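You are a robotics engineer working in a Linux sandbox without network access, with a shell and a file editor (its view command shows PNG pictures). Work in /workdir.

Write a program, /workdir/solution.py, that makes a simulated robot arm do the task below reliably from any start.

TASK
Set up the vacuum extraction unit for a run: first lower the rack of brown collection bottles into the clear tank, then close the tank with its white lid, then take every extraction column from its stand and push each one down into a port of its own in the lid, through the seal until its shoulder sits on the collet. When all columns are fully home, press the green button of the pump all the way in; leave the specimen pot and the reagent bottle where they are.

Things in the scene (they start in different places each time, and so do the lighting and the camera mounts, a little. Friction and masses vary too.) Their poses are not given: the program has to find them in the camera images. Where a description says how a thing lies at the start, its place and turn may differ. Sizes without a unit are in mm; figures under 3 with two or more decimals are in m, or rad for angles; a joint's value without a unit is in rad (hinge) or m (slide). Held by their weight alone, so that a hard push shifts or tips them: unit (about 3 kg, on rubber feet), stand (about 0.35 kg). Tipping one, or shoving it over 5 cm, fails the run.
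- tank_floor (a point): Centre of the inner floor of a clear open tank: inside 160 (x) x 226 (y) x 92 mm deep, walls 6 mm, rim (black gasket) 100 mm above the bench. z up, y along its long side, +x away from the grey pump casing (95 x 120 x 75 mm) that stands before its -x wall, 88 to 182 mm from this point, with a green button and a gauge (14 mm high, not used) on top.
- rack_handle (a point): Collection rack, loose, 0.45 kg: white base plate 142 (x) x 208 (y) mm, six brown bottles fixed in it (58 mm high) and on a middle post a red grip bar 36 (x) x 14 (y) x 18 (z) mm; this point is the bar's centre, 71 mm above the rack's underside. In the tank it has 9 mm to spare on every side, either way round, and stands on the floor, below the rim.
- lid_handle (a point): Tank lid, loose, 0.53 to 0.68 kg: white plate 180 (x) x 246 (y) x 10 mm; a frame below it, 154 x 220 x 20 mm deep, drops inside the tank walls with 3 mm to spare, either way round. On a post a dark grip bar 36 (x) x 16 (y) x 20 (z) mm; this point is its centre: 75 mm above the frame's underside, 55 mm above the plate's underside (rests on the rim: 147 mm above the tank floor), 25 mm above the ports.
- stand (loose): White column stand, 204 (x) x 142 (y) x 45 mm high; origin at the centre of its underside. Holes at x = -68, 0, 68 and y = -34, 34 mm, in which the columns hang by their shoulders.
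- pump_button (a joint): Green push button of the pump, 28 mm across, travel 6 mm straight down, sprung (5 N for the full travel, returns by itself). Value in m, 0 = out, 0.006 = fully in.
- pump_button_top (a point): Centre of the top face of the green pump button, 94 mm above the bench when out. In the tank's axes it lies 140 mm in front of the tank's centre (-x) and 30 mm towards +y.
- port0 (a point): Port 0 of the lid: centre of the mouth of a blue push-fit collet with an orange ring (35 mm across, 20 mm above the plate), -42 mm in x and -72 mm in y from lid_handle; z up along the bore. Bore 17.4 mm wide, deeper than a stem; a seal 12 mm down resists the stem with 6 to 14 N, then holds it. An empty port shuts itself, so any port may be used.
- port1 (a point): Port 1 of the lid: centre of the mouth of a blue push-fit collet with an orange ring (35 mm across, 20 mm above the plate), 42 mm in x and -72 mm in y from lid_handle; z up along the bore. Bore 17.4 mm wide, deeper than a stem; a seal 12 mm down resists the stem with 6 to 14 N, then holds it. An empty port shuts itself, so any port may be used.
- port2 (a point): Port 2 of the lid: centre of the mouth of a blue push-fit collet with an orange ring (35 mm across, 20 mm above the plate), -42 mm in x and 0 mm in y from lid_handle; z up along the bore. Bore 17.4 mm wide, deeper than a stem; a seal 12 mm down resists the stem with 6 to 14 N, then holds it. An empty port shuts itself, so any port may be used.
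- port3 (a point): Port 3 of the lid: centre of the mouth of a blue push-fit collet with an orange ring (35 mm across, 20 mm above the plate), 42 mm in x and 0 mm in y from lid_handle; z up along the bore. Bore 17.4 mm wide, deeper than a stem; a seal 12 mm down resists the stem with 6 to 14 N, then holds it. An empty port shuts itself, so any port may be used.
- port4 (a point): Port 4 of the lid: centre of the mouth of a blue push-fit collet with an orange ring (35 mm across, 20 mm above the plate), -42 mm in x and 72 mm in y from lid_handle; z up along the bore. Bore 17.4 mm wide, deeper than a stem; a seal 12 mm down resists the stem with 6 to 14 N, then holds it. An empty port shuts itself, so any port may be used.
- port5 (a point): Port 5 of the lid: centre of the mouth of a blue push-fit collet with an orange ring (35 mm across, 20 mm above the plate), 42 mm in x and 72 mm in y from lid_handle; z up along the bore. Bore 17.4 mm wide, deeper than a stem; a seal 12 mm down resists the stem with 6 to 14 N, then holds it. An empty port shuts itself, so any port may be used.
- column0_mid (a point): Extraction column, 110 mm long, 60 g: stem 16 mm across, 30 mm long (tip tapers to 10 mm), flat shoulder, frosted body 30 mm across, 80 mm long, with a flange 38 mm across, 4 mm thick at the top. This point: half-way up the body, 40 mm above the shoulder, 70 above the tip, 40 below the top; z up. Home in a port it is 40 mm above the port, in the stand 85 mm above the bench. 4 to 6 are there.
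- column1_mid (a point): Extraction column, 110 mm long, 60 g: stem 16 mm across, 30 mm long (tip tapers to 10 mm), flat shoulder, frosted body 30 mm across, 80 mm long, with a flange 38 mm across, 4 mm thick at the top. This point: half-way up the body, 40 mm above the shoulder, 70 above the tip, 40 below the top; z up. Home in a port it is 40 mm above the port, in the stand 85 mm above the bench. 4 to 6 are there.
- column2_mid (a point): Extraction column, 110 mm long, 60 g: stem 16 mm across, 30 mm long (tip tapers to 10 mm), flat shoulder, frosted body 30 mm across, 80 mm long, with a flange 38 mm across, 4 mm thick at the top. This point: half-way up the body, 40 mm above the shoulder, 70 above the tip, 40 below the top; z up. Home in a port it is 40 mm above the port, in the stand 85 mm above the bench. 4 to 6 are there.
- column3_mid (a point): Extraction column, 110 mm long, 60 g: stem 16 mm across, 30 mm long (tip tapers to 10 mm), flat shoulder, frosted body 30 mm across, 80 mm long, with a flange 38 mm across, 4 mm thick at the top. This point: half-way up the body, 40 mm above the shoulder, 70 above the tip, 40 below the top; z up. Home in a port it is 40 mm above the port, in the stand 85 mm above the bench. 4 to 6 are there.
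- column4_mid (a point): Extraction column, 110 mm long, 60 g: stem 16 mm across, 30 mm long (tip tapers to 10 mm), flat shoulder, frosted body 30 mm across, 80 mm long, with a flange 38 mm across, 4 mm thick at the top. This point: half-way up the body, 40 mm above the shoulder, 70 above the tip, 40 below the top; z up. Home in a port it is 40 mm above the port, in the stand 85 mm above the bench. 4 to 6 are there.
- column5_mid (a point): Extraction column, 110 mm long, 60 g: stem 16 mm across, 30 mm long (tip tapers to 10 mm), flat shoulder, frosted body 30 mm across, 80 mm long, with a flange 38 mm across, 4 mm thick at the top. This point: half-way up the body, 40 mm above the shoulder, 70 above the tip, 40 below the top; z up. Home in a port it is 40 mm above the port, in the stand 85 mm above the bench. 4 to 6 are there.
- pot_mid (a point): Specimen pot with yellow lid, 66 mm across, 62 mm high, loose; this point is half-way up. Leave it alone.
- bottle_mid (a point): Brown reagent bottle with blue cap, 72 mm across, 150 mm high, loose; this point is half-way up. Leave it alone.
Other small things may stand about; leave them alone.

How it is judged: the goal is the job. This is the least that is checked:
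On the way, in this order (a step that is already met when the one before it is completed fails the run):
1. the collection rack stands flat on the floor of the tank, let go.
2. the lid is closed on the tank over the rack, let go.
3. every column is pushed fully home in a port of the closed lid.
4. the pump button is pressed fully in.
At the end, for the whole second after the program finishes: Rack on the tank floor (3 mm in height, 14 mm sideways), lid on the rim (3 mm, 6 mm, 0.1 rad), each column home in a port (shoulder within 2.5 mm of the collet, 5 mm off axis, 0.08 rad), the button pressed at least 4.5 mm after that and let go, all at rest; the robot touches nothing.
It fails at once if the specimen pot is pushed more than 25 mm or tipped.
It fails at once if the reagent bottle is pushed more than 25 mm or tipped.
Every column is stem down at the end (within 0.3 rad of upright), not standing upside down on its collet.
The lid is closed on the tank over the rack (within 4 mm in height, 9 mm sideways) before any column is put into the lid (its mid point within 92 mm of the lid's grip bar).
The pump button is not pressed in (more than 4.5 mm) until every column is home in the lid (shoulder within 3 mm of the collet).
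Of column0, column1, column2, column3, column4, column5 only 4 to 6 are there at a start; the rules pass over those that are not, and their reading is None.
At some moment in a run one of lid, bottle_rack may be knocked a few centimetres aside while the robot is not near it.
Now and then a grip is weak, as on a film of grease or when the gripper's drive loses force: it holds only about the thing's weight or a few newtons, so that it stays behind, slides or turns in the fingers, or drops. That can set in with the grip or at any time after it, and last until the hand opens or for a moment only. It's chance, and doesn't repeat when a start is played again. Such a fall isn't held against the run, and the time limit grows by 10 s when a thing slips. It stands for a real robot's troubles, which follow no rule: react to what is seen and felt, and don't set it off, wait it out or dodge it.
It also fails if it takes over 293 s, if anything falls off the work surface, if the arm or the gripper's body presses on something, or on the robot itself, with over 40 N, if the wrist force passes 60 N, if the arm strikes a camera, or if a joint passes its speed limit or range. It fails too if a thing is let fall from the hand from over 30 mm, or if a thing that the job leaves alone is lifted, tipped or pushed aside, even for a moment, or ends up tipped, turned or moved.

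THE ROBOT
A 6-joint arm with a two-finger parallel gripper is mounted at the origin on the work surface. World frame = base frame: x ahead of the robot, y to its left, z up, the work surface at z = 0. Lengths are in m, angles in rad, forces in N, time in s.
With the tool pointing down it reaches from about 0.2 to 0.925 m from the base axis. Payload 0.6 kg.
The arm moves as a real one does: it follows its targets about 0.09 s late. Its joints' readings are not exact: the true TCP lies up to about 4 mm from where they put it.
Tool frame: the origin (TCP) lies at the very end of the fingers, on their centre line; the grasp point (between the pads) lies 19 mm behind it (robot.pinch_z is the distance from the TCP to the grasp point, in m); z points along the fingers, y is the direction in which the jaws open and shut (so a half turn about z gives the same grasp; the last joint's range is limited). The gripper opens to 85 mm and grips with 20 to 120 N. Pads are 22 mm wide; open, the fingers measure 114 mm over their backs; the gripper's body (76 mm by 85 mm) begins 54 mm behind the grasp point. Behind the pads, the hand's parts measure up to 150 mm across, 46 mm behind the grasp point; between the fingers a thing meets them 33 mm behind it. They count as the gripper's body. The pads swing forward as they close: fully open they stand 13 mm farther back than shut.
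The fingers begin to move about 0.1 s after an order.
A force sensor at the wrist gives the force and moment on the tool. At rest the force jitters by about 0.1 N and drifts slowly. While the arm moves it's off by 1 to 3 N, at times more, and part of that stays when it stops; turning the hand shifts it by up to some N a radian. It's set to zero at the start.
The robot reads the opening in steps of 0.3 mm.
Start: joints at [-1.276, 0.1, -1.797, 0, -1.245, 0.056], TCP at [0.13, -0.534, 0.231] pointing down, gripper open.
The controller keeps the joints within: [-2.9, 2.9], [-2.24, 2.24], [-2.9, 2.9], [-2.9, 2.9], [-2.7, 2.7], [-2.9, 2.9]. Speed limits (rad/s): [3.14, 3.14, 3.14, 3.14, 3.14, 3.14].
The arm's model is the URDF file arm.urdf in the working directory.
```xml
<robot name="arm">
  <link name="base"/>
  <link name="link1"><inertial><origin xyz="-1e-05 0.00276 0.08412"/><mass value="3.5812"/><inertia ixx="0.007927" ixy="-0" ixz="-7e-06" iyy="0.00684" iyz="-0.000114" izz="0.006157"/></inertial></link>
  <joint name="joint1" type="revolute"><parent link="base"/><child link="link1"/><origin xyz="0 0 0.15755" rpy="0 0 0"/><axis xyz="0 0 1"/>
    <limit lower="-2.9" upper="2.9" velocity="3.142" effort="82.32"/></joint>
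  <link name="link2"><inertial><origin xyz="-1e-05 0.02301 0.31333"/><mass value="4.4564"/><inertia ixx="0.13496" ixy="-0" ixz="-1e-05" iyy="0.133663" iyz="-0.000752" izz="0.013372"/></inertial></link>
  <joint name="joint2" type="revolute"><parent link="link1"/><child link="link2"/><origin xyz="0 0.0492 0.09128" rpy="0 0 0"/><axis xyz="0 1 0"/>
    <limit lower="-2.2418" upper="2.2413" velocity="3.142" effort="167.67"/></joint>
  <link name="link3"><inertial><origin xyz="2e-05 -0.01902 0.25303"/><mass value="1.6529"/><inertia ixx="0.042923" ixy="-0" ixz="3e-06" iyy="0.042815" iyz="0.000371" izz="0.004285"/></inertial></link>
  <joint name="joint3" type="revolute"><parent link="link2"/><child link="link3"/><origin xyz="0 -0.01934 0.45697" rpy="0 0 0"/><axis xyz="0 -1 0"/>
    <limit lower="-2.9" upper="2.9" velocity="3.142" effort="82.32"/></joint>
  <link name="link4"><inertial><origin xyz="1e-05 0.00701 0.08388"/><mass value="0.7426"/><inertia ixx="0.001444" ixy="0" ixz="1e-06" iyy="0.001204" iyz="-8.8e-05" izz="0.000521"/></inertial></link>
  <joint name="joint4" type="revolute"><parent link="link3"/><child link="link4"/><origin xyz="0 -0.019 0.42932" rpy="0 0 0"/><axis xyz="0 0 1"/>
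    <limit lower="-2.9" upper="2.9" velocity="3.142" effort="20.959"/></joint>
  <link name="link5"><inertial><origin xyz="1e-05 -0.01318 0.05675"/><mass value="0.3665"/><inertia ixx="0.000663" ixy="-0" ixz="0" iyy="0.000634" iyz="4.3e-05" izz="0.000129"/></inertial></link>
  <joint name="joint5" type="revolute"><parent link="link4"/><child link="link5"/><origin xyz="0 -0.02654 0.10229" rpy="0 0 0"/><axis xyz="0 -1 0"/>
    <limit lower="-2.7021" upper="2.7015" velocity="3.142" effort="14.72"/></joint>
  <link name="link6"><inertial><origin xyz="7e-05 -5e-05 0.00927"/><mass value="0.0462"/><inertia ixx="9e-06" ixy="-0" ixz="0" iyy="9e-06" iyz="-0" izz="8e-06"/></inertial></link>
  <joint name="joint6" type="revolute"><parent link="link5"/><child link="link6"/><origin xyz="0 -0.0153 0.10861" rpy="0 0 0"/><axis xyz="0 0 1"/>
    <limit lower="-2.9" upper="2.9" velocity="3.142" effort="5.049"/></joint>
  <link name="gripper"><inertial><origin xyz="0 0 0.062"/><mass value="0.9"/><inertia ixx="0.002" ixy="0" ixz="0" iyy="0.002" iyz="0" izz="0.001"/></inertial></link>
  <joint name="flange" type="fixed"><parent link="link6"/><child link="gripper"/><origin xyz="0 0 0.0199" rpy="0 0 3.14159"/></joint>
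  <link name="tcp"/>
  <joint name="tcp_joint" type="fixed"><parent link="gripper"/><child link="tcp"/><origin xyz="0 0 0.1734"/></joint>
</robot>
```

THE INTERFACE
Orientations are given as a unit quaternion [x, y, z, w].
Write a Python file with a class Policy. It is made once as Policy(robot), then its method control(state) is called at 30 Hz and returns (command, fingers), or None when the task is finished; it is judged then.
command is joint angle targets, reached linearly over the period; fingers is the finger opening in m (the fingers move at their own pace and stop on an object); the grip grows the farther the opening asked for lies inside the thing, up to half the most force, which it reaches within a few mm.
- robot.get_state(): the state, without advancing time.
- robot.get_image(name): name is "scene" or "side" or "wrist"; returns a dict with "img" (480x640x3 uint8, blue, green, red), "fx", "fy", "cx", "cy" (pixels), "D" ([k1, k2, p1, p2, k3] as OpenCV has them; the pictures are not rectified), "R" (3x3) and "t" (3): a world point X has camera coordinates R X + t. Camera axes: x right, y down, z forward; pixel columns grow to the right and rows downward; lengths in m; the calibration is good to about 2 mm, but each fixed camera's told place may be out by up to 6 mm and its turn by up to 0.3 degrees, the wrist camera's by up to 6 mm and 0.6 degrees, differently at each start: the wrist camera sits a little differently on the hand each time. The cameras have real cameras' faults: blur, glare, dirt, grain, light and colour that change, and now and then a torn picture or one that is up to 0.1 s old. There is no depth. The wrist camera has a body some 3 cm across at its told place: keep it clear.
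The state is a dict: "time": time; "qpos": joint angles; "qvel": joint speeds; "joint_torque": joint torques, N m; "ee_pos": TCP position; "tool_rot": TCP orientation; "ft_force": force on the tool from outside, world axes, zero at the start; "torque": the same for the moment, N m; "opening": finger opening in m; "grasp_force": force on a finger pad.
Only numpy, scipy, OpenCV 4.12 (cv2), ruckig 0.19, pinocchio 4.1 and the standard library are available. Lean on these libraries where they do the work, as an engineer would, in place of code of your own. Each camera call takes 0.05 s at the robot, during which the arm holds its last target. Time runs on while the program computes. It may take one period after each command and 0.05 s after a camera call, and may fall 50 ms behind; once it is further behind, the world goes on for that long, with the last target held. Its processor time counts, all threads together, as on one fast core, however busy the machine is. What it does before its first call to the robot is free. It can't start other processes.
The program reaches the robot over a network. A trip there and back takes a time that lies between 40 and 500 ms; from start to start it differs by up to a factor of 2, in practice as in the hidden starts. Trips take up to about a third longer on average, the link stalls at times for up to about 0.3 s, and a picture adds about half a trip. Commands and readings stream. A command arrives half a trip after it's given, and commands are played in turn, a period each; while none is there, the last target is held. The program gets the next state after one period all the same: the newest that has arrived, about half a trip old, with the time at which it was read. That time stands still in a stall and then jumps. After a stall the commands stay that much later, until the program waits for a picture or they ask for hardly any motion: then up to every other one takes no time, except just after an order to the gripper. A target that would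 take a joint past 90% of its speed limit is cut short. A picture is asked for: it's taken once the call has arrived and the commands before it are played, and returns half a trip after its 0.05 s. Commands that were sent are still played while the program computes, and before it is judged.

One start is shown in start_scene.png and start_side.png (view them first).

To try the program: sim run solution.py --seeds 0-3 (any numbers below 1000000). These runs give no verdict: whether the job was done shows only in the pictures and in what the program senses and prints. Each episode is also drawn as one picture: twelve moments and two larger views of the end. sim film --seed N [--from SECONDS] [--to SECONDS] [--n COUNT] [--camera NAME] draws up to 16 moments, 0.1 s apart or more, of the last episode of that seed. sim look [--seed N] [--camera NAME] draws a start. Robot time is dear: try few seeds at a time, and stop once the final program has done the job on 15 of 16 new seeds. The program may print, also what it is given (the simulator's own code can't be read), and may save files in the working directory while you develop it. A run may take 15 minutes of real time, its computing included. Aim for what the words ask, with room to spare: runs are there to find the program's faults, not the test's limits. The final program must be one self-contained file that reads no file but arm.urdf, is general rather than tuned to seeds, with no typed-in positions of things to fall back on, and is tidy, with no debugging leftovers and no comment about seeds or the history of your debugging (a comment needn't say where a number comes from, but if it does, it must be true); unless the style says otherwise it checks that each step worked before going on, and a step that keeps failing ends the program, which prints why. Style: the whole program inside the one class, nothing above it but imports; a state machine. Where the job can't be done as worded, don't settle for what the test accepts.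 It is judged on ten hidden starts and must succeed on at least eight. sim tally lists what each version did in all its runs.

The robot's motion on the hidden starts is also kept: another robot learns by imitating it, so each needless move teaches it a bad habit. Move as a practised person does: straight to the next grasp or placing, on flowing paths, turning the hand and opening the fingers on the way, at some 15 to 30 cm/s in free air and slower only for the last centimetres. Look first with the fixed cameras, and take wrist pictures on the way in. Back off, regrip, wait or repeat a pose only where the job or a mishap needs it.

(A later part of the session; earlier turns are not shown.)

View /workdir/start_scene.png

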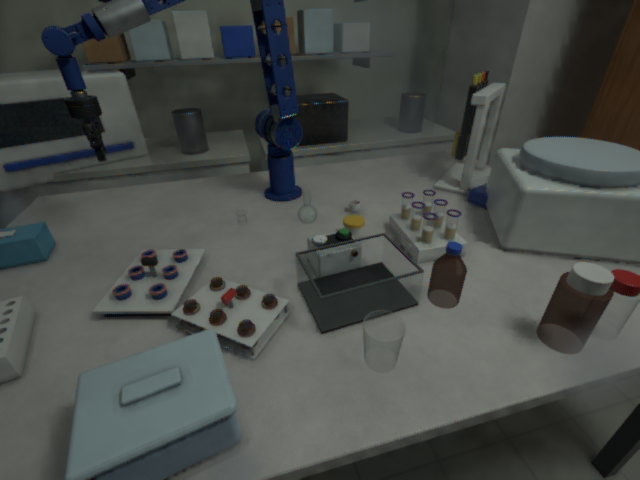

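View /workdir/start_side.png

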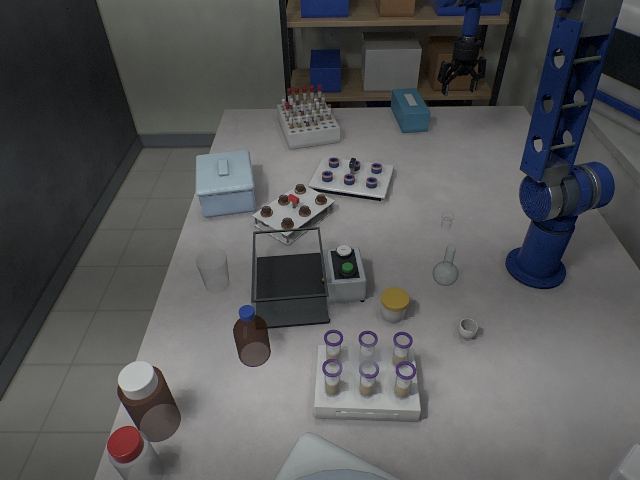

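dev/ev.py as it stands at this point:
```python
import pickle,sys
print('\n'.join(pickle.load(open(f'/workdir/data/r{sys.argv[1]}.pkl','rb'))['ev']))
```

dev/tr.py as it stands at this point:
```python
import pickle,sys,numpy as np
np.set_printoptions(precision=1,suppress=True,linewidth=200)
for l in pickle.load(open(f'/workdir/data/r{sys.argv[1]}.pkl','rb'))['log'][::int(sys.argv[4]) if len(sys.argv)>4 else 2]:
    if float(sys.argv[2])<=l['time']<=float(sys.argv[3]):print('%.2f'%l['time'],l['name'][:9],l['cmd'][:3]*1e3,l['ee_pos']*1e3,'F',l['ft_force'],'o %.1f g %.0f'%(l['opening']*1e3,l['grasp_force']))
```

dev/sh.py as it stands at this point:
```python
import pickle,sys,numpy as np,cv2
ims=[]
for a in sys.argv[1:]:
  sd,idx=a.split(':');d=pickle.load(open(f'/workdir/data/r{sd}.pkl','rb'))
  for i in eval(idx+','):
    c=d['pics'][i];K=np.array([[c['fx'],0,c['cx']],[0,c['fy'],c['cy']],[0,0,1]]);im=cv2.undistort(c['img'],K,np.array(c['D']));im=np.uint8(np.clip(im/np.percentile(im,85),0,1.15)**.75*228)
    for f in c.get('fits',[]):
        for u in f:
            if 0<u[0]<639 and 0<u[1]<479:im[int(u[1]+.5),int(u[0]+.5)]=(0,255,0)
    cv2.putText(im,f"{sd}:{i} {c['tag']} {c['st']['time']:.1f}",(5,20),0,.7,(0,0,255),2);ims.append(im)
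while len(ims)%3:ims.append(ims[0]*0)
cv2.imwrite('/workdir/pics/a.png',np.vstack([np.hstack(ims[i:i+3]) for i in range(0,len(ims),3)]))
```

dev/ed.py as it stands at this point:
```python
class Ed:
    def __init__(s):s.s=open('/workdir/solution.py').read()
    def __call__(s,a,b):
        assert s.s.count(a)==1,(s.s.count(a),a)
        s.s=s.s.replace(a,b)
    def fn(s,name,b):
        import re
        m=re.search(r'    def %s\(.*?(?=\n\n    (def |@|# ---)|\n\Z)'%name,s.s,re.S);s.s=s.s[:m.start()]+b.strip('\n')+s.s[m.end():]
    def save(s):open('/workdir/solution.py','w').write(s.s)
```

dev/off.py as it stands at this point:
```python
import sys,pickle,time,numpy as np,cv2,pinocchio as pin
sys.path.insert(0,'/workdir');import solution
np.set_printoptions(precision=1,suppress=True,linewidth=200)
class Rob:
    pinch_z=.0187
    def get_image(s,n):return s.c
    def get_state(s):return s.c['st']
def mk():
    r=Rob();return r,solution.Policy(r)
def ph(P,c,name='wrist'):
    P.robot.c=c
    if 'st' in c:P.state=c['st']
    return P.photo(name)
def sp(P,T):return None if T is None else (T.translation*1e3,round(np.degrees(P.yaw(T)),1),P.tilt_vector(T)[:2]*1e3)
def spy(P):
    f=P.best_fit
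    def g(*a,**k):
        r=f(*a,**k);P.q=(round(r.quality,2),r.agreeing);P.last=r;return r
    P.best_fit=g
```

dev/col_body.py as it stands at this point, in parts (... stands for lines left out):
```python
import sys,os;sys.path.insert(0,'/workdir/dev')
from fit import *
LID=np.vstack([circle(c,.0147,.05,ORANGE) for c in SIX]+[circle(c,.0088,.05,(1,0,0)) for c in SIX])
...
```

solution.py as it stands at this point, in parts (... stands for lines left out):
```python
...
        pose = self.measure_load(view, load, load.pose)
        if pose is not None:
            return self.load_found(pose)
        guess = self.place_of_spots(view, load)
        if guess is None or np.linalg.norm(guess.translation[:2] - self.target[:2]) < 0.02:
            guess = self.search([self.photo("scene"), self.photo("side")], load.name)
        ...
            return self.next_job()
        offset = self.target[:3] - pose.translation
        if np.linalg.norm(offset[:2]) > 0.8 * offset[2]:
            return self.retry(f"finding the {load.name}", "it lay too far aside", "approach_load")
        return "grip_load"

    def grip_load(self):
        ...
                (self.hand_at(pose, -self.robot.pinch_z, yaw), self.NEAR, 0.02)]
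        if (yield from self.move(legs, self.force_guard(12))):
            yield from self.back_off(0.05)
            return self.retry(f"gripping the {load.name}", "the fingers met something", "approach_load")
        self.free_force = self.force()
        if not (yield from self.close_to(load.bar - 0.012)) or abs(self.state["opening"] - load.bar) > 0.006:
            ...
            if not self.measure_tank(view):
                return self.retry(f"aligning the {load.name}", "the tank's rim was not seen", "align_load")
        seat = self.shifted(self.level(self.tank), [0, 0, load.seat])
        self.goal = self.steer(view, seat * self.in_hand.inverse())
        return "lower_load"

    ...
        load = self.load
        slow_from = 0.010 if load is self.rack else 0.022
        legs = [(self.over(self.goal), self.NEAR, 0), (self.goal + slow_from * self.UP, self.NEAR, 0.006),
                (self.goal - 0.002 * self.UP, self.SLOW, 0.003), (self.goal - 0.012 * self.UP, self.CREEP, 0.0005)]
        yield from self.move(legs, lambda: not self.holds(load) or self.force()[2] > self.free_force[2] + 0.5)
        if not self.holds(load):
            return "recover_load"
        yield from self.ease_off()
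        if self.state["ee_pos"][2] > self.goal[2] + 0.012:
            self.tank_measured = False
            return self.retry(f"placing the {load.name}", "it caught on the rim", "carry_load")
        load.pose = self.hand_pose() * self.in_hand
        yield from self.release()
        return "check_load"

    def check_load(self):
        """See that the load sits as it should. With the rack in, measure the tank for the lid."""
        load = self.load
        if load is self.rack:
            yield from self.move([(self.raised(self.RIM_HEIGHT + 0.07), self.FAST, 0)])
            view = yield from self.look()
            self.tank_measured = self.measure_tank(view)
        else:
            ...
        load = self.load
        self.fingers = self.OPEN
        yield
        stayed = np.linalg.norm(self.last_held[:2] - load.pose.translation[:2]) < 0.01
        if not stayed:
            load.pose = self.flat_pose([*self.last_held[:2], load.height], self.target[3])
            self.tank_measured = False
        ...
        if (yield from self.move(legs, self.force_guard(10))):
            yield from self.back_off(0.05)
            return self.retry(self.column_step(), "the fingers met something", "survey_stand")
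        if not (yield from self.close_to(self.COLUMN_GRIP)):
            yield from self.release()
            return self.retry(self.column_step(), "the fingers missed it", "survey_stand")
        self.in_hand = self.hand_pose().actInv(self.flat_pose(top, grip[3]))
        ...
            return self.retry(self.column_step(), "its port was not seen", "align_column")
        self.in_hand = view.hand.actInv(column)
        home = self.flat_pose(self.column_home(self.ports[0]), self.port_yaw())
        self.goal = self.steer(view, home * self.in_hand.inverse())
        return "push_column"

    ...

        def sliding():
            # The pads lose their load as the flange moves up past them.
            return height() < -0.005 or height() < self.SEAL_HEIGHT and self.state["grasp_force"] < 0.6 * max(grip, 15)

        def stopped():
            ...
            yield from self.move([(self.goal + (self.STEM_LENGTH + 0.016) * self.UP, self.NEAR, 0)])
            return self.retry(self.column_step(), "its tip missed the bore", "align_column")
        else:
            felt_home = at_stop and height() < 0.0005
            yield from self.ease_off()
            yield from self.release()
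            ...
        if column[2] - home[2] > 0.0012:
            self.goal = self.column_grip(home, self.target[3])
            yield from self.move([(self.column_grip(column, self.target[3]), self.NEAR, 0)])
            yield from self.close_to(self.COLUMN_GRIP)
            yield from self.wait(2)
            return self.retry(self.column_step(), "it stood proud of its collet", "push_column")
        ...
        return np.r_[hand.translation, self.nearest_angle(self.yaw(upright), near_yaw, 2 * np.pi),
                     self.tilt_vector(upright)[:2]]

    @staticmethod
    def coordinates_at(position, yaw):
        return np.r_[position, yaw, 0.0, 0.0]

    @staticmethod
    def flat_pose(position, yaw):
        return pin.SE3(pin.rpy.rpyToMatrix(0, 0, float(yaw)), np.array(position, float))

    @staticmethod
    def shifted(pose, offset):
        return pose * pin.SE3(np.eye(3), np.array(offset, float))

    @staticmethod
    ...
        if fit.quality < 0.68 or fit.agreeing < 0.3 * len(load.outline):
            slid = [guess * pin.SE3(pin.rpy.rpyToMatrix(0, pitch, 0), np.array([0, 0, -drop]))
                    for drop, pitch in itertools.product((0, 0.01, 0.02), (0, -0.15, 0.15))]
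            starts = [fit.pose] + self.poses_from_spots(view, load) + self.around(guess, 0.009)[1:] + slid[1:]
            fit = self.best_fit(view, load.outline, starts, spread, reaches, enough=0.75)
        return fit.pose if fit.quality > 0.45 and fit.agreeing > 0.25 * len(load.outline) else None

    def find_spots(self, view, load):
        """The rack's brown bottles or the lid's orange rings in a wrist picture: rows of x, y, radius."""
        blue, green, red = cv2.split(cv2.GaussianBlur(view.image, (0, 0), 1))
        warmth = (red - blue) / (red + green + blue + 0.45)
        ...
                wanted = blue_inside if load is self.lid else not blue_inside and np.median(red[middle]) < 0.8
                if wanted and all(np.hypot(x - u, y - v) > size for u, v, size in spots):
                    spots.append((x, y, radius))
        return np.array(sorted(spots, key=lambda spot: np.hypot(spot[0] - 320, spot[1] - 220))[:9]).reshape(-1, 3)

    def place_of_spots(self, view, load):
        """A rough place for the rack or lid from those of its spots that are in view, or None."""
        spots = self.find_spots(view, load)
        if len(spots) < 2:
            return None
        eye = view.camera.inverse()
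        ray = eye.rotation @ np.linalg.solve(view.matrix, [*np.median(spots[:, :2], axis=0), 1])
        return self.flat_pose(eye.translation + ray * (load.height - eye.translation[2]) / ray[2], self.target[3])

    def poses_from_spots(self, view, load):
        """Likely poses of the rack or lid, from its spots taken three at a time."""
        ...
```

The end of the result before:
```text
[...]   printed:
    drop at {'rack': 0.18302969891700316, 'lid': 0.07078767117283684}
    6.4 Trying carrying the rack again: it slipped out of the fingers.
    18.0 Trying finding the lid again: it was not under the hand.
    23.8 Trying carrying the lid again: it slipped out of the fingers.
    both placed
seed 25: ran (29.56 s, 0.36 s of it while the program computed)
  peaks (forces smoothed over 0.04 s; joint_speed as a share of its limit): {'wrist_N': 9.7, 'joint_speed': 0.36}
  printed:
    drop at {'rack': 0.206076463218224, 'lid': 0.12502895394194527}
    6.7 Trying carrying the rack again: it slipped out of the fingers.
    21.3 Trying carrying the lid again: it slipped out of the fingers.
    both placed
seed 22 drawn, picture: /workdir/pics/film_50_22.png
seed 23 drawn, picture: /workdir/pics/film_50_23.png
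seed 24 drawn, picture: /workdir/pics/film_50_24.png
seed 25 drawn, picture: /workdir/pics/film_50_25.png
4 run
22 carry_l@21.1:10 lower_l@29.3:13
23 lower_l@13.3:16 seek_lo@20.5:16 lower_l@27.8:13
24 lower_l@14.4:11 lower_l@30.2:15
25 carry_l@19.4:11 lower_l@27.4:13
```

```bash
cd /workdir; python3 dev/ev.py 24 | sed -n '18,60p'| cut -c1-130; python3 dev/tr.py 23 19.9 21.2 2; python3 dev/sh.py 24:7,8,9
```

View /workdir/pics/a.png

View /workdir/pics/film_50_23.png

```text
12.2    pic 5 rim_outline q 0.82 74 [605.1 -23.9  99.4] yaw -0.0 tilt [0.1 0.4] hand [ 9.7  0.9 82.5]
12.2 > lower_load tcp [595.5 -22.5 181.9] F [ 0.1 -0.5 -4.5] open 13.2 g 61
14.9 > check_load tcp [606.5 -24.6  57.9] F [ 0.1 -0.   0.1] open 40.1 g 0 dz -0.7
15.9    pic 6 rim_outline q 0.90 154 [605.1 -23.8  99.4] yaw -0.0 tilt [0. 0.]
15.9    pic 6 rim_outline q 0.90 154 [605.1 -23.8  99.4] yaw -0.0 tilt [0. 0.]
15.9    pic 6 rim_outline q 0.90 154 [605.1 -23.8  99.4] yaw -0.0 tilt [0. 0.]
15.9    pic 6 rim_outline q 0.89 153 [605.1 -23.8  99.2] yaw -0.0 tilt [ 0.  -2.1]
15.9    pic 6 rack q 0.94 221 [606.  -24.1  77.3] yaw -0.1 tilt [  3.4 -13.6]
15.9 > approach_load tcp [605.7 -24.5 170.2] F [ 0.1 -0.2 -0. ] open 52.0 g 0
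18.0    pic 7 lid q 0.11 24 [ 387.4 -342.3   79.4] yaw 47.5 tilt [ 31.6 152.2]
18.0    pic 7 lid q 0.20 36 [ 375.3 -355.5   75.2] yaw 46.9 tilt [147.9 -22.1]
18.0 RETRY finding the lid it was not under the hand seek_load
18.0 > seek_load tcp [ 383.2 -345.   159.8] F [ 0.5 -0.1  0. ] open 52.0 g 0
19.3    pic 8 lid q 0.19 54 [ 383.  -340.9   74.2] yaw 48.4 tilt [-23.5 -14.2]
19.3    pic 8 lid q 0.96 276 [ 367.7 -357.8   73.7] yaw 48.1 tilt [ 5.4 -6. ]
19.3 > grip_load tcp [ 384.2 -345.1  280.1] F [ 0.4 -0.2 -0.5] open 52.0 g 0
21.4 > carry_load tcp [ 367.8 -357.8   55. ] F [-0.4  0.6  0.2] open 14.8 g 58
23.7 > recover_load tcp [572.6 -69.5 186.3] F [ 1.   1.6 -0.1] open 16.4 g 0
23.8 RETRY carrying the lid it slipped out of the fingers seek_load
23.8 > seek_load tcp [574.1 -67.6 186.4] F [ 0.6  1.5 -0.2] open 16.4 g 0
25.2    pic 9 lid q 0.19 55 [569.9 -88.9 113.4] yaw 2.2 tilt [354.4 -37.8]
25.2    pic 9 lid q 0.94 251 [571.5 -65.9 173.6] yaw 7.2 tilt [ 33.8 -45.1]
25.2 > grip_load tcp [567.5 -76.  280. ] F [-0.2 -0.3 -0.1] open 52.0 g 0
27.0 > carry_load tcp [572.2 -65.3 154.7] F [-0.9 -0.1  0.8] open 14.8 g 58
27.9 > align_load tcp [573.1 -30.4 188.2] F [ 0.   0.3 -5.6] open 14.8 g 59
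28.1    pic 10 lid q 0.95 137 [572.5 -23.8 204.4] yaw -0.1 tilt [0.3 2.1] hand [ -0.4  -0.  -19. ]
28.1    pic 10 rim_outline q 1.00 88 [605.3 -24.2  99.2] yaw -0.1 tilt [-0. -0.] hand [32.4  0.5 86.2]
28.1    pic 10 rim_outline q 1.00 88 [605.3 -24.2  99.2] yaw -0.1 tilt [-0.  -0.1] hand [32.4  0.5 86.1]
28.1    pic 10 rim_outline q 1.00 88 [605.3 -24.2  99.2] yaw -0.1 tilt [-0.  -0.1] hand [32.4  0.5 86.1]
28.1    pic 10 rim_outline q 1.00 88 [605.2 -24.3  99.6] yaw -0.1 tilt [-0.  -0.2] hand [32.3  0.5 85.8]
28.1 > lower_load tcp [573.  -29.3 187.4] F [-0.  -1.2 -5.2] open 14.8 g 59
30.6 > check_load tcp [606.4 -24.4 135.7] F [0.1 0.  0.1] open 44.4 g 0 dz 0.3
30.6    pic 11 lid q 0.97 139 [605.3 -24.4 154.8] yaw -0.1 tilt [ 4.5 -2.4]
30.6 > survey_stand tcp [606.4 -24.4 135.7] F [0.1 0.  0.1] open 44.4 g 0
30.8 > done tcp [606.2 -24.4 135.7] F [ 0.1 -0.2  0. ] open 52.0 g 0
19.95 carry_loa [ 648.4 -163.   186.3] [ 637.  -249.6  184.9] F [-0.1  0.6 -5.5] o 14.8 g 59
20.02 carry_loa [ 650.8 -143.1  186.3] [ 639.5 -229.5  185. ] F [-0.   0.6 -6.8] o 14.8 g 59
20.07 carry_loa [ 653.2 -123.3  186.2] [ 641.7 -211.9  185.1] F [-0.9  2.1 -7.2] o 14.8 g 59
20.14 carry_loa [ 655.6 -103.4  186.2] [ 644.1 -191.9  185.1] F [-1.9  1.9 -6. ] o 14.8 g 59
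20.22 carry_loa [658.  -83.6 186.2] [ 646.8 -169.6  185.1] F [-1.2  0.  -4.5] o 14.8 g 59
20.28 carry_loa [660.4 -64.4 186.2] [ 649.1 -149.7  185.2] F [-1.4  0.7 -3.4] o 16.1 g 1
20.35 carry_loa [662.  -51.2 186.2] [ 652.3 -130.   186.4] F [-0.5 -1.  -0.1] o 16.4 g 0
20.41 carry_loa [662.7 -45.6 186.2] [ 654.9 -112.7  187.4] F [-0.6 -0.   2.4] o 16.4 g 0
20.48 seek_load [662.7 -45.6 186.3] [657.7 -90.3 187.7] F [0.1 0.9 1.2] o 16.4 g 0
20.55 seek_load [662.7 -45.6 187.2] [660.  -72.6 188. ] F [-0.4 -0.8  0.6] o 16.4 g 0
20.62 seek_load [662.7 -45.6 190.9] [661.6 -55.5 187.9] F [-0.6  2.1 -0.2] o 9.2 g 0
20.68 seek_load [662.7 -45.6 198.4] [662.5 -45.9 187.9] F [-0.6  1.9  0.1] o 3.9 g 0
20.75 seek_load [662.7 -45.6 209.8] [662.8 -43.5 187.6] F [-0.7  1.3 -0.1] o 6.6 g 0
20.80 seek_load [662.7 -45.6 224. ] [662.7 -43.7 187.6] F [-0.7  1.1 -0.1] o 13.5 g 0
20.88 seek_load [662.7 -45.6 239.3] [662.4 -44.7 189.4] F [-0.5  0.6  0.2] o 26.0 g 0
20.95 seek_load [662.7 -45.6 253.9] [661.9 -45.5 194.2] F [-0.6  0.2 -0.4] o 35.9 g 0
21.02 seek_load [662.7 -45.6 266. ] [661.7 -46.  203.7] F [-0.4  0.2 -0.9] o 46.1 g 0
21.08 seek_load [662.5 -46.6 274.2] [662.1 -46.1 217.3] F [-0.   0.9 -0.4] o 52.0 g 0
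21.15 seek_load [662.1 -50.2 278.6] [662.5 -46.2 232.9] F [-1.3  0.7 -0.5] o 52.0 g 0
```

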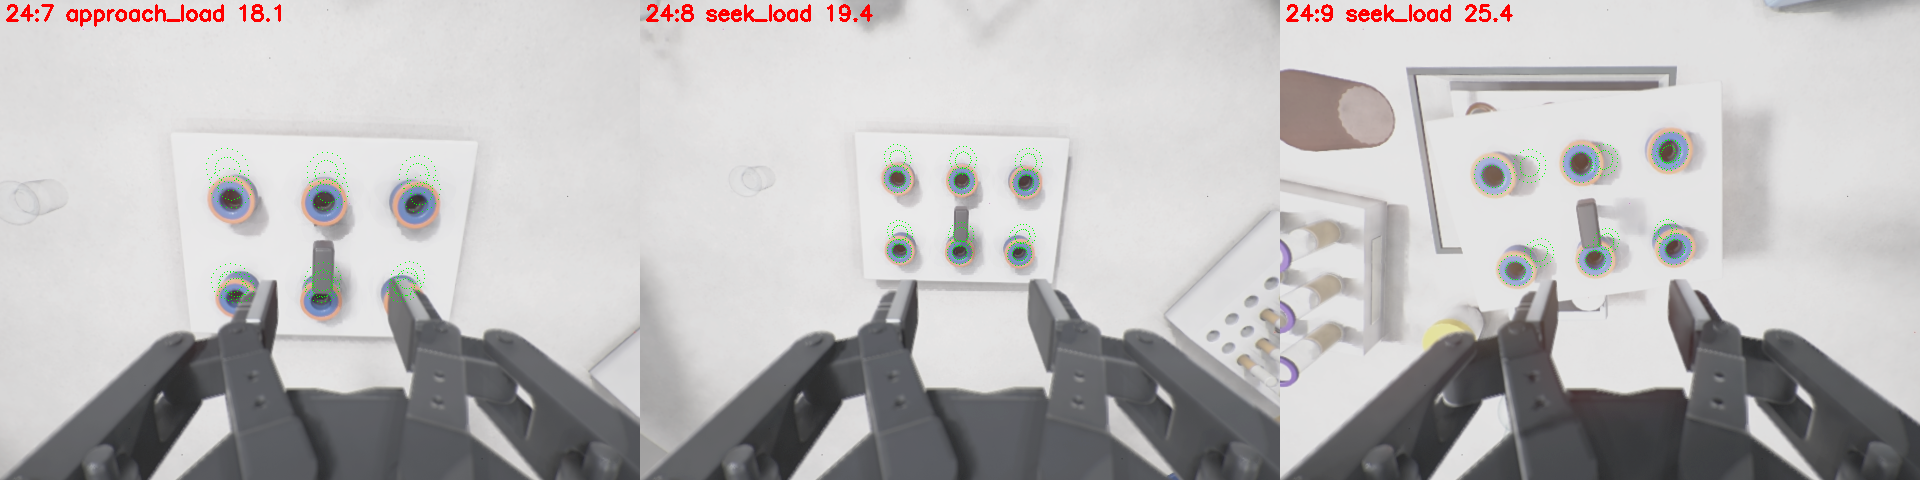

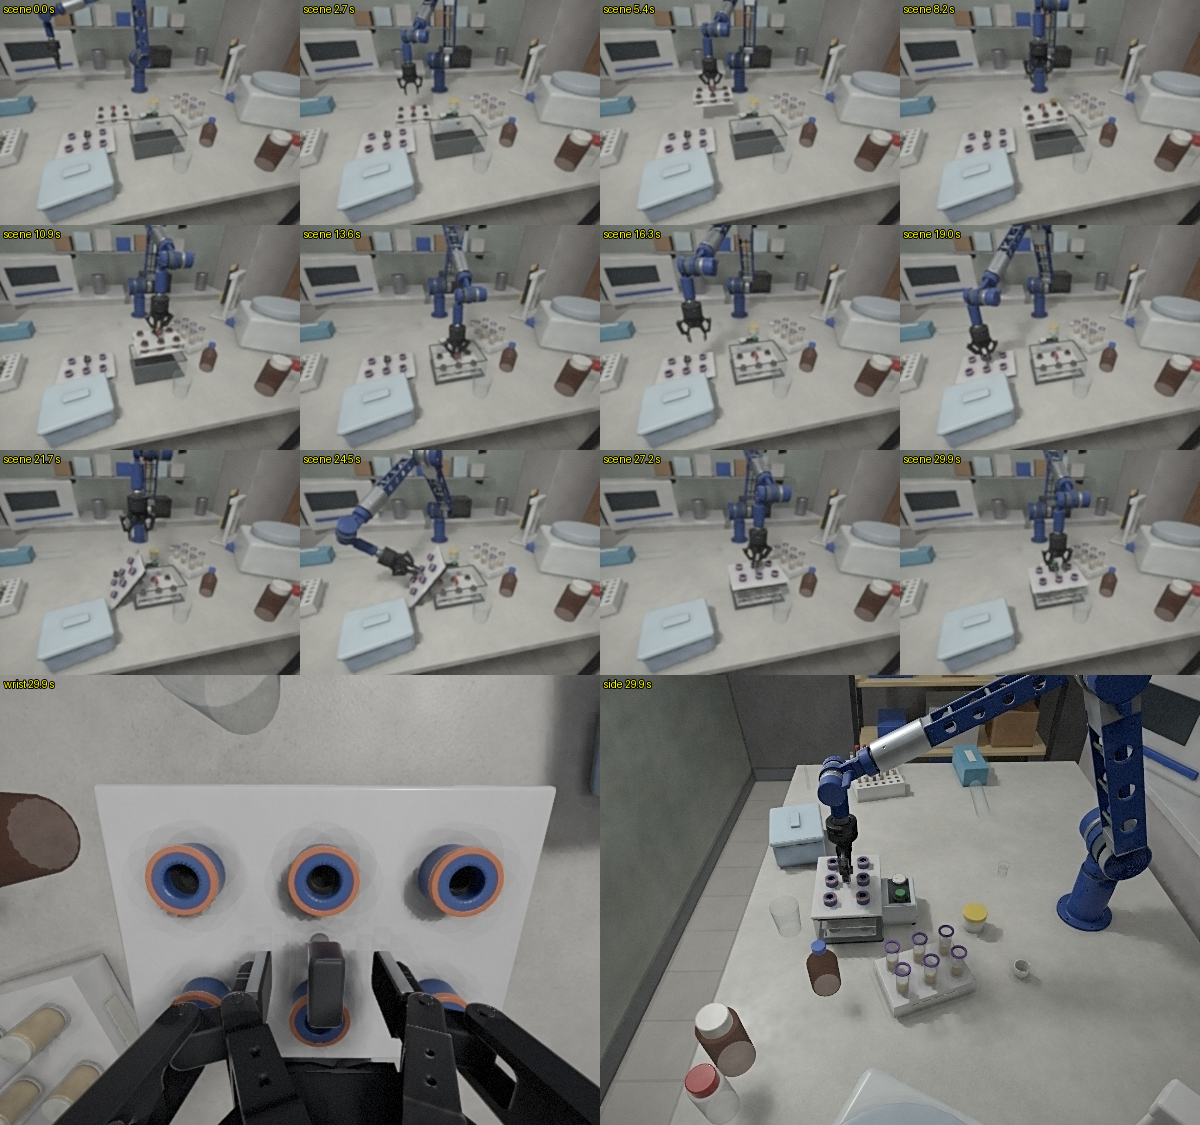

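```bash
cd /workdir; cp data/r24.pkl data/d24.pkl; cat > dev/e8.py <<'E'
from ed import Ed
r=Ed()
r('self.poses_from_spots(view, load) +','self.poses_from_spots(view, load, guess) +')
r.fn('place_of_spots','''
    def place_of_spots(self, view, load):
        """A rough place for the rack or lid from those of its spots that are in view, or None."""
        spots = self.find_spots(view, load)
        if len(spots) < 2:
            return None
        return self.flat_pose(self.point_at_height(view, np.median(spots, axis=0), load.height), self.target[3])
''')
r.fn('poses_from_spots','''
    def poses_from_spots(self, view, load, guess):
        """Likely poses of the rack or lid: level ones from two spots in a row, tilted ones from three."""
        spots, poses = self.find_spots(view, load), []
        points = [self.point_at_height(view, spot, guess.translation[2] + load.spots[0, 2]) for spot in spots]
        for first, second in itertools.permutations(points, 2):
            x, y, _ = second - first
            if abs(np.hypot(x, y) - 0.072) < 0.010:
                poses += [self.shifted(self.flat_pose(first, np.arctan2(-x, y)), -load.spots[k]) for k in (0, 2)]
        for three, corner in itertools.product(itertools.permutations(spots, 3), ([0, 1, 2], [1, 0, 3])):
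            _, turns, places = cv2.solveP3P(load.spots[corner], np.array(three), view.matrix, None, cv2.SOLVEPNP_AP3P)
            poses += [view.camera.actInv(pin.SE3(pin.exp3(turn.ravel()), place.ravel()))
                      for turn, place in zip(turns, places)]

        def mismatch(pose):
            expected = self.project(view, self.apply(pose, load.spots))
            misses = np.linalg.norm(expected[:, None] - spots, axis=2).min(1)
            return np.minimum(misses, 25).sum() + 30 * (1 - pose.rotation[2, 2])

        likely = [pose for pose in poses if pose.rotation[2, 2] > 0.6 and 0.03 < pose.translation[2] < 0.26]
        return sorted(likely, key=mismatch)[:14]
''')
r('in a wrist picture: rows of x, y, radius."""','in a wrist picture, as rows of pixel x, y."""')
r('''        return np.array(sorted(spots, key=lambda spot: np.hypot(spot[0] - 320, spot[1] - 220))[:9]).reshape(-1, 3)''','''        spots.sort(key=lambda spot: np.hypot(*(spot[:2] - view.matrix[:2, 2])))
        return np.array([spot[:2] for spot in spots[:9]]).reshape(-1, 2)''')
r('''    @staticmethod
    def unmasked''','''    @staticmethod
    def point_at_height(view, pixel, height):
        eye = view.camera.inverse()
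        ray = eye.rotation @ np.linalg.solve(view.matrix, [*pixel, 1])
        return eye.translation + ray * (height - eye.translation[2]) / ray[2]

    @staticmethod
    def unmasked''')
r.fn('steer','@@');r('\n\n@@','')
r('self.steer(view, seat * self.in_hand.inverse())','self.coordinates(seat * self.in_hand.inverse(), self.target[3])')
r('self.steer(view, home * self.in_hand.inverse())','self.coordinates(home * self.in_hand.inverse(), self.target[3])')
r('(self.goal - 0.002 * self.UP, self.SLOW, 0.003)','(self.goal - 0.001 * self.UP, self.SLOW, 0.003)')
r.fn('grip_load','''
    def reach_load(self):
        """Come down along the post until the grip bar is between the pads."""
        load = self.load
        yaw = self.nearest_angle(self.yaw(load.pose), self.target[3], np.pi)
        load.pose = self.nearest_half_turn(self.trued(load.pose), yaw)
        legs = [(self.hand_at(load.pose, 0.025, yaw), self.FAST, 0),
                (self.hand_at(load.pose, -self.robot.pinch_z, yaw), self.NEAR, 0.02)]
        if (yield from self.move(legs, self.force_guard(12))):
            yield from self.back_off(0.05)
            return self.retry(f"gripping the {load.name}", "the fingers met something", "approach_load")
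        self.free_force = self.force()
        return "grip_load"

    def grip_load(self):
        load = self.load
        firm = yield from self.close_to(load.bar - 0.012, 30)
        on_bar = abs(self.state["opening"] - load.bar) < 0.006
        if firm and on_bar:
            self.in_hand, self.last_held = self.hand_pose().actInv(load.pose), load.pose.translation.copy()
            return "carry_load"
        yield from self.release()
        if on_bar:
            return self.retry(f"gripping the {load.name}", "the grip was weak", "grip_load")
        return self.retry(f"gripping the {load.name}", "the fingers missed the bar", "approach_load")
''')
r('''"approach_load")
        return "grip_load"''','''"approach_load")
        return "reach_load"''')
r.fn('close_to','''
    def close_to(self, opening, force):
        """Close the fingers; true once they grip with this force, false if they end up with less."""
        self.fingers, touching = opening, 0
        for _ in range(40):
            yield
            if self.state["grasp_force"] > force:
                return True
            touching += self.state["grasp_force"] > 1
            if touching > 12:
                break
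        return False
''')
r('''        if not (yield from self.close_to(self.COLUMN_GRIP)):
''','''        yield from self.close_to(self.COLUMN_GRIP, 15)
        if self.state["grasp_force"] < 1:
''')
r('''            yield from self.close_to(self.COLUMN_GRIP)
''','''            yield from self.close_to(self.COLUMN_GRIP, 15)
''')
r('''        if self.state["ee_pos"][2] > self.goal[2] + 0.012:
            self.tank_measured = False
            return self.retry(f"placing the {load.name}", "it caught on the rim", "carry_load")
        load.pose = self.hand_pose() * self.in_hand
''','''        load.pose = self.hand_pose() * self.in_hand
        if self.state["ee_pos"][2] > self.goal[2] + 0.010:
            # Borne too early: either it has slid down in the fingers or it stands on the rim.
            view = yield from self.look()
            pose = self.measure_load(view, load, load.pose)
            load.pose = load.pose if pose is None else self.nearest_half_turn(pose, self.target[3])
            if not self.is_seated(load):
                self.in_hand, self.tank_measured = view.hand.actInv(load.pose), False
                return self.retry(f"placing the {load.name}", "it caught on the rim", "carry_load")
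''')
r('''        stayed = np.linalg.norm(self.last_held[:2] - load.pose.translation[:2]) < 0.01
''','''        stayed = np.linalg.norm(self.last_held[:2] - load.pose.translation[:2]) < 0.01 and load.pose.translation[2] < 0.1
''')
r('height() < -0.005 or','height() < -0.006 or')
r('at_stop and height() < 0.0005','at_stop and height() < -0.0007')
r.save()
E
python3 dev/e8.py; python3 - <<'E'
import sys;sys.path.insert(0,'/workdir/dev')
import os;os.chdir('/workdir')
from off import *
d=pickle.load(open('data/d24.pkl','rb'))['pics'];r,P=mk();spy(P)
for i in(2,3):P.calibrate_wrist(ph(P,d[i]))
print(sp(P,P.measure_load(ph(P,d[7]),P.lid,P.flat_pose([.384,-.345,.075],.83))),P.q)
E
awk 'length>120{print FILENAME": "FNR": "length}' solution.py; sed -n 1,420p solution.py
```

```text
(array([ 367.1, -358.5,   74.3]), np.float64(-131.9), array([ 8.7, -6.7])) (np.float64(0.93), 140)
solution.py: 254: 121
solution.py: 433: 121
solution.py: 703: 123
solution.py: 704: 123
solution.py: 822: 122
import itertools
from collections import Counter
from types import SimpleNamespace

import cv2
import numpy as np
import pinocchio as pin
from ruckig import InputParameter, Ruckig, Trajectory
from scipy.ndimage import gaussian_filter1d, maximum_filter


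class Policy:
    """Sets up the vacuum extraction unit: rack, lid, columns, pump button.

    A state machine. Each state is a generator method that yields once per control period and
    returns the name of the next state. The fixed cameras give rough places; the wrist camera,
    calibrated on the finger pads, gives exact poses by fitting outlines to edges.

    Things have pin.SE3 poses with the origin at the grip bar (rack, lid), the centre of the rim
    (tank) or the top of the flange (column). The hand is steered in the coordinates
    [x, y, z, yaw, tilt about x, tilt about y]; without tilt it points straight down.
    """

    PERIOD = 1 / 30
    TRIES = 5
    FAST, NEAR, SLOW, PUSH, CREEP = 0.30, 0.14, 0.05, 0.025, 0.01     # m/s
    ACCELERATION, JERK = 0.9, 6.0
    TURN_RADIUS = 0.17            # path length that one radian of turn counts as
    MAX_LEAD = 0.016              # how far the target may run ahead of the hand in slow moves
    UP = np.array([0, 0, 1.0, 0, 0, 0])
    POINT_DOWN = np.diag([1.0, -1.0, -1.0])

    SIX = np.array([(x, y, 0) for y in (-0.072, 0, 0.072) for x in (-0.042, 0.042)])
    HOLES = np.array([(x, y, 0) for y in (-0.034, 0.034) for x in (-0.068, 0, 0.068)])
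    BUTTON = np.array([-0.140, 0.030, -0.006])
    RIM_HEIGHT, STAND_FLANGE_HEIGHT = 0.100, 0.125
    CARRY_HEIGHT = 0.130          # of the underside of a carried rack or lid
    SEEK_HEIGHT = 0.280           # of the hand when it looks for a thing that has gone astray
    COLUMN_LENGTH, STEM_LENGTH = 0.110, 0.030
    COLUMN_DEPTH = 0.025          # top above the grasp point: the flange is just behind the pads
    COLUMN_GRIP = 0.032           # about 25 N; in a harder grip a sliding flange jams in the finger links
    SEAL_HEIGHT = 0.015           # how far above home a column first meets the seal
    TIP_REACH = 0.004             # shut fingers touch a surface this much before the TCP reaches it
    OPEN = 0.052

    # Weights on blue, green, red that rise across an edge, going out of the named colour.
    DARK, BLUE, BLACK = (0.33, 0.34, 0.33), (-1, 0, 1), (1, 0, 0)
    PURPLE, RED, GREEN, GREY = (-0.8, 1.3, -0.5), (0.5, 0.5, -1), (0.5, -1, 0.5), (-2, 0, 2)
    SHADED, WHITE, TAN = (-0.1, 1.0, 0.1), (0, -0.5, -0.5), (3, 0, -3)

    def __init__(self, robot):
        cv2.setNumThreads(1)
        self.robot = robot
        self.arm = pin.buildModelFromUrdf("arm.urdf")
        self.arm_data = self.arm.createData()
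        self.tcp = self.arm.getFrameId("tcp")
        self.make_models()
        self.lenses = {}
        self.failures = Counter()
        self.state = self.joints = self.target = None
        self.fingers = 0.085
        self.told_mount = self.mount_error = self.mount_info = None
        self.tank = self.stand = None
        self.tank_measured = self.stand_empty = False
        self.load = self.rack
        self.in_hand = self.last_held = self.free_force = self.goal = None
        self.columns, self.ports, self.filled = [], [], []
        self.enter("survey")

    # ------------------------------------------------------------------ state machine

    def control(self, state):
        self.state = state
        if self.joints is None:
            self.joints = np.array(state["qpos"], float)
            self.target = self.coordinates(self.hand_pose(), 0.0)
        while self.running is not None:
            try:
                next(self.running)
                return self.joints.copy(), self.fingers
            except StopIteration as finished:
                self.enter(finished.value)
        return None

    def enter(self, name):
        self.running = None if name in ("done", "stopped") else getattr(self, name)()

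    def retry(self, step, reason, next_state):
        """Count a failure of a step; name the state to go on with, or stop if it keeps failing."""
        self.failures[step] += 1
        if self.failures[step] >= self.TRIES:
            print(f"Stopped: {step} failed {self.TRIES} times, last because {reason}.")
            return "stopped"
        print(f"Trying {step} again: {reason}.")
        return next_state

    # ------------------------------------------------------------------ states: survey

    def survey(self):
        """Find everything roughly with the fixed cameras and calibrate the wrist camera."""
        views = [self.photo("scene"), self.photo("side")]
        self.calibrate_wrist(self.photo("wrist"))
        self.stand = self.search(views, "stand")
        self.tank, self.rack.pose, self.lid.pose = (self.search(views, name) for name in ("tank", "rack", "lid"))
        yield
        if any(pose is None for pose in (self.stand, self.tank, self.rack.pose, self.lid.pose)):
            return self.retry("the survey", "not everything was seen", "survey")
        return "approach_load"

    # ------------------------------------------------------------------ states: rack and lid

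    def approach_load(self):
        """Go to above the rack or lid and measure it; it may have been knocked aside."""
        load = self.load
        yaw = self.grip_yaw(load.pose)
        hover = self.hand_at(self.nearest_half_turn(self.trued(load.pose), yaw), 0.085, yaw)
        self.fingers = self.OPEN
        yield from self.travel(hover, max(hover[2], 0.16))
        view = yield from self.look()
        self.calibrate_wrist(view)
        pose = self.measure_load(view, load, load.pose)
        if pose is None:
            return self.retry(f"finding the {load.name}", "it was not under the hand", "seek_load")
        return self.load_found(pose)

    def seek_load(self):
        """Look for the rack or lid from high up, where it may lie tilted or on top of something."""
        load = self.load
        self.fingers = self.OPEN
        yield from self.travel(self.coordinates_at([*load.pose.translation[:2], self.SEEK_HEIGHT], self.target[3]),
                               self.SEEK_HEIGHT)
        view = yield from self.look()
        pose = self.measure_load(view, load, load.pose)
        if pose is not None:
            return self.load_found(pose)
        guess = self.place_of_spots(view, load)
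        if guess is None or np.linalg.norm(guess.translation[:2] - self.target[:2]) < 0.02:
            guess = self.search([self.photo("scene"), self.photo("side")], load.name)
        load.pose = load.pose if guess is None else guess
        return self.retry(f"finding the {load.name}", "its pose could not be made out", "seek_load")

    def load_found(self, pose):
        load = self.load
        load.pose = pose
        if self.is_seated(load):
            return self.next_job()
        offset = self.target[:3] - pose.translation
        if np.linalg.norm(offset[:2]) > 0.8 * offset[2]:
            return self.retry(f"finding the {load.name}", "it lay too far aside", "approach_load")
        return "reach_load"

    def reach_load(self):
        """Come down along the post until the grip bar is between the pads."""
        load = self.load
        yaw = self.nearest_angle(self.yaw(load.pose), self.target[3], np.pi)
        load.pose = self.nearest_half_turn(self.trued(load.pose), yaw)
        legs = [(self.hand_at(load.pose, 0.025, yaw), self.FAST, 0),
                (self.hand_at(load.pose, -self.robot.pinch_z, yaw), self.NEAR, 0.02)]
        if (yield from self.move(legs, self.force_guard(12))):
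            yield from self.back_off(0.05)
            return self.retry(f"gripping the {load.name}", "the fingers met something", "approach_load")
        self.free_force = self.force()
        return "grip_load"

    def grip_load(self):
        load = self.load
        firm = yield from self.close_to(load.bar - 0.012, 30)
        on_bar = abs(self.state["opening"] - load.bar) < 0.006
        if firm and on_bar:
            self.in_hand, self.last_held = self.hand_pose().actInv(load.pose), load.pose.translation.copy()
            return "carry_load"
        yield from self.release()
        if on_bar:
            return self.retry(f"gripping the {load.name}", "the grip was weak", "grip_load")
        return self.retry(f"gripping the {load.name}", "the fingers missed the bar", "approach_load")

    def carry_load(self):
        """Lift the load over the rim and bring it above the tank."""
        load = self.load
        lowest = self.apply(self.hand_pose() * self.in_hand, load.corners)[:, 2].min()
        lift = max(self.CARRY_HEIGHT - lowest, 0.02)
        # While the tank is not measured, stop a little short so that its far rim stays in view.
        short = 0.0 if self.tank_measured else load.corners[:, 0].max() - 0.058
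        above = self.shifted(self.level(self.tank), [-short, 0, self.CARRY_HEIGHT - self.RIM_HEIGHT + load.height])
        hover = self.coordinates(above * self.in_hand.inverse(), self.yaw(self.tank))
        legs = [(self.target + lift * self.UP, self.FAST, 0), (hover, self.FAST, 0.025)]
        if (yield from self.move(legs, lambda: not self.holds(load))):
            return "recover_load"
        return "align_load"

    def align_load(self):
        """Measure the load in the hand, and the tank if need be, and work out where to set it."""
        load = self.load
        view = yield from self.look()
        pose = self.measure_load(view, load, view.hand * self.in_hand)
        if not self.holds(load):
            return "recover_load"
        if pose is None:
            return self.retry(f"aligning the {load.name}", "it was not seen in the hand", "align_load")
        pose = self.nearest_half_turn(pose, self.target[3])
        self.in_hand = view.hand.actInv(pose)
        if not self.tank_measured:
            self.hide(view, self.apply(pose, load.corners))
            if not self.measure_tank(view):
                return self.retry(f"aligning the {load.name}", "the tank's rim was not seen", "align_load")
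        seat = self.shifted(self.level(self.tank), [0, 0, load.seat])
        self.goal = self.coordinates(seat * self.in_hand.inverse(), self.target[3])
        return "lower_load"

    def lower_load(self):
        """Lower the load until the tank bears it, let go and check how it sits."""
        load = self.load
        slow_from = 0.010 if load is self.rack else 0.022
        legs = [(self.over(self.goal), self.NEAR, 0), (self.goal + slow_from * self.UP, self.NEAR, 0.006),
                (self.goal - 0.001 * self.UP, self.SLOW, 0.003), (self.goal - 0.012 * self.UP, self.CREEP, 0.0005)]
        yield from self.move(legs, lambda: not self.holds(load) or self.force()[2] > self.free_force[2] + 0.5)
        if not self.holds(load):
            return "recover_load"
        yield from self.ease_off()
        load.pose = self.hand_pose() * self.in_hand
        if self.state["ee_pos"][2] > self.goal[2] + 0.010:
            # Borne too early: either it has slid down in the fingers or it stands on the rim.
            view = yield from self.look()
            pose = self.measure_load(view, load, load.pose)
            load.pose = load.pose if pose is None else self.nearest_half_turn(pose, self.target[3])
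            if not self.is_seated(load):
                self.in_hand, self.tank_measured = view.hand.actInv(load.pose), False
                return self.retry(f"placing the {load.name}", "it caught on the rim", "carry_load")
        yield from self.release()
        return "check_load"

    def check_load(self):
        """See that the load sits as it should. With the rack in, measure the tank for the lid."""
        load = self.load
        if load is self.rack:
            yield from self.move([(self.raised(self.RIM_HEIGHT + 0.07), self.FAST, 0)])
            view = yield from self.look()
            self.tank_measured = self.measure_tank(view)
        else:
            view = self.photo("wrist")
        pose = self.measure_load(view, load, load.pose)
        if pose is not None:
            load.pose = pose
            if self.is_seated(load):
                return self.next_job()
        self.tank_measured = False
        return self.retry(f"placing the {load.name}", "it was not seen seated", "approach_load")

    def recover_load(self):
        """The load has left the fingers: look for it below where it was last felt."""
        load = self.load
        self.fingers = self.OPEN
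        yield
        stayed = np.linalg.norm(self.last_held[:2] - load.pose.translation[:2]) < 0.01 and load.pose.translation[2] < 0.1
        if not stayed:
            load.pose = self.flat_pose([*self.last_held[:2], load.height], self.target[3])
            self.tank_measured = False
        return self.retry(f"carrying the {load.name}", "it slipped out of the fingers",
                          "approach_load" if stayed else "seek_load")

    def is_seated(self, load):
        offset = self.level(self.tank).actInv(load.pose)
        return (np.abs(offset.translation[:2]).max() < load.play + 0.003
                and abs(offset.translation[2] - load.seat) < 0.005 and self.tilt(load.pose) < 0.04)

    def next_job(self):
        if self.load is self.rack:
            self.load = self.lid
            return "approach_load"
        self.lid.pose = self.nearest_half_turn(self.level(self.lid.pose), self.yaw(self.tank))
        return "survey_stand"

    # ------------------------------------------------------------------ states: columns

    def survey_stand(self):
        """Measure the columns in the stand and give each a port, the farthest ports first."""
        hover = self.coordinates_at(self.stand.translation + [0, 0, 0.085], self.stand_yaw())
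        self.fingers = self.OPEN
        yield from self.travel(hover, self.clear_height(hover, 0.075))
        view = yield from self.look()
        self.calibrate_wrist(view)
        columns = self.measure_columns(view)
        count = len(columns) + len(self.filled)
        if not max(4, len(self.filled) + len(self.ports)) <= count <= 6:
            return self.retry("counting the columns", f"{count} were accounted for", "survey_stand")
        if not columns:
            self.stand_empty = True
            return "approach_button"
        self.columns = sorted(columns, key=lambda top: np.linalg.norm(top - self.lid.pose.translation))
        free = [port for port in range(6) if port not in self.filled]
        free.sort(key=lambda port: np.linalg.norm(self.column_home(port) - self.stand.translation))
        self.ports = free[:len(columns)][::-1]
        return "grip_column"

    def grip_column(self):
        """Take the next column from above, with the pads just under its flange."""
        top = self.columns[0]
        grip = self.column_grip(top, self.stand_yaw())
        above = self.coordinates_at(top + [0, 0, 0.02], grip[3])
        legs = self.route(above, self.clear_height(above, 0.035)) + [(grip, self.NEAR, 0.01)]
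        if (yield from self.move(legs, self.force_guard(10))):
            yield from self.back_off(0.05)
            return self.retry(self.column_step(), "the fingers met something", "survey_stand")
        yield from self.close_to(self.COLUMN_GRIP, 15)
        if self.state["grasp_force"] < 1:
            yield from self.release()
            return self.retry(self.column_step(), "the fingers missed it", "survey_stand")
        self.in_hand = self.hand_pose().actInv(self.flat_pose(top, grip[3]))
        return "carry_column"

    def carry_column(self):
        """Draw the column out of the stand and bring its tip above the port."""
        top = self.column_home(self.ports[0]) + [0, 0, self.STEM_LENGTH + 0.016]
        hover = self.coordinates(self.flat_pose(top, self.port_yaw()) * self.in_hand.inverse(), self.port_yaw())
        hang = self.COLUMN_LENGTH + self.in_hand.translation[2]
        yield from self.travel(hover, self.clear_height(hover, 0.02, hang))
        return "align_column"

    def align_column(self):
        """Measure the port and the column in the hand, and line them up."""
        view = yield from self.look()
        column = self.measure_held_column(view)
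        if column is None and self.state["grasp_force"] < 1:
            return self.retry(self.column_step(), "it slipped out of the fingers", "survey_stand")
        if column is None:
            return self.retry(self.column_step(), "it was not seen in the hand", "align_column")
        # If a second picture does not show the port either, its last known place will do: the push is guarded.
        if not self.measure_ports(view, column) and not self.failures[self.column_step()]:
            return self.retry(self.column_step(), "its port was not seen", "align_column")
        self.in_hand = view.hand.actInv(column)
        home = self.flat_pose(self.column_home(self.ports[0]), self.port_yaw())
        self.goal = self.coordinates(home * self.in_hand.inverse(), self.target[3])
        return "push_column"

    def push_column(self):
        """Push the stem through the seal until the shoulder stops it, or the column slides in the hand."""
        rest, grip = self.force(), self.state["grasp_force"]

        def height():
            return self.state["ee_pos"][2] - self.goal[2]

        def sliding():
            # The pads lose their load as the flange moves up past them.
            return height() < -0.006 or height() < self.SEAL_HEIGHT and self.state["grasp_force"] < 0.6 * max(grip, 15)

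        def stopped():
            return sliding() or self.force()[2] - rest[2] > (8 if height() > 0.021 else 17)

        seal = min(self.SEAL_HEIGHT, self.target[2] - self.goal[2])
        legs = [(self.over(self.goal), self.SLOW, 0), (self.goal + seal * self.UP, self.SLOW, 0.004),
                (self.goal - 0.007 * self.UP, self.PUSH, 0.001), (self.goal - 0.016 * self.UP, self.CREEP, 0.0005)]
        at_stop = yield from self.move(legs, stopped)
        if sliding():
            self.fingers = self.OPEN
            yield from self.wait(4)
            yield from self.move([(self.goal + self.SEAL_HEIGHT * self.UP, self.NEAR, 0)])
        elif height() > 0.019:
            yield from self.move([(self.goal + (self.STEM_LENGTH + 0.016) * self.UP, self.NEAR, 0)])
            return self.retry(self.column_step(), "its tip missed the bore", "align_column")
        else:
            felt_home = at_stop and height() < -0.0007
            yield from self.ease_off()
            yield from self.release()
            if felt_home:
                return self.next_column()
        return "check_column"

    def check_column(self):
        """The push ended in doubt: see how high the column stands, and take it again if it is not home."""
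        home = self.column_home(self.ports[0])
        column = self.measure_released_column((yield from self.look()), home)
        if column is None:
            return self.retry(self.column_step(), "it was not seen in its port", "check_column")
        if column[2] - home[2] > 0.0012:
            self.goal = self.column_grip(home, self.target[3])
            yield from self.move([(self.column_grip(column, self.target[3]), self.NEAR, 0)])
            yield from self.close_to(self.COLUMN_GRIP, 15)
            yield from self.wait(2)
            return self.retry(self.column_step(), "it stood proud of its collet", "push_column")
        return self.next_column()

    def next_column(self):
        self.filled.append(self.ports.pop(0))
        self.columns.pop(0)
        return "grip_column" if self.columns else "approach_button"

    def column_step(self):
        return f"column {len(self.filled) + 1}"

    def column_grip(self, top, yaw):
        return self.coordinates_at(top - [0, 0, self.COLUMN_DEPTH + self.robot.pinch_z], yaw)

    def column_home(self, port):
        """Where the top of a column is when it is home in this port."""
        return self.lid.pose.act(self.SIX[port] + [0, 0, self.COLUMN_LENGTH - self.STEM_LENGTH - 0.025])

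    def port_yaw(self, turn=np.radians(40)):
        """Jaws slantwise between the neighbours, with the camera on the side of the stand."""
        return self.yaw(self.tank) + np.copysign(turn, self.tank.actInv(self.stand).translation[1])

    def stand_yaw(self):
        """Jaws along a diagonal of the stand's grid."""
        return self.nearest_angle(self.yaw(self.stand) + np.pi / 4, self.port_yaw(), np.pi / 2)

    def clear_height(self, goal, radius, hang=0.0):
        """Hand height at which what hangs below it passes over everything on the way to the goal."""
        start, way = self.target[:2], goal[:2] - self.target[:2]
        height = 0.165
        for port in self.filled:
            top = self.column_home(port)
            along = np.clip((top[:2] - start) @ way / max(way @ way, 1e-9), 0, 1)
            if np.linalg.norm(start + along * way - top[:2]) < radius + 0.03:
                height = top[2]
        return height + hang + 0.018

    # ------------------------------------------------------------------ states: button

    def approach_button(self):
        """Go to above the button, see that the stand is empty and measure the button."""
        button = self.level(self.tank).act(self.BUTTON)
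```

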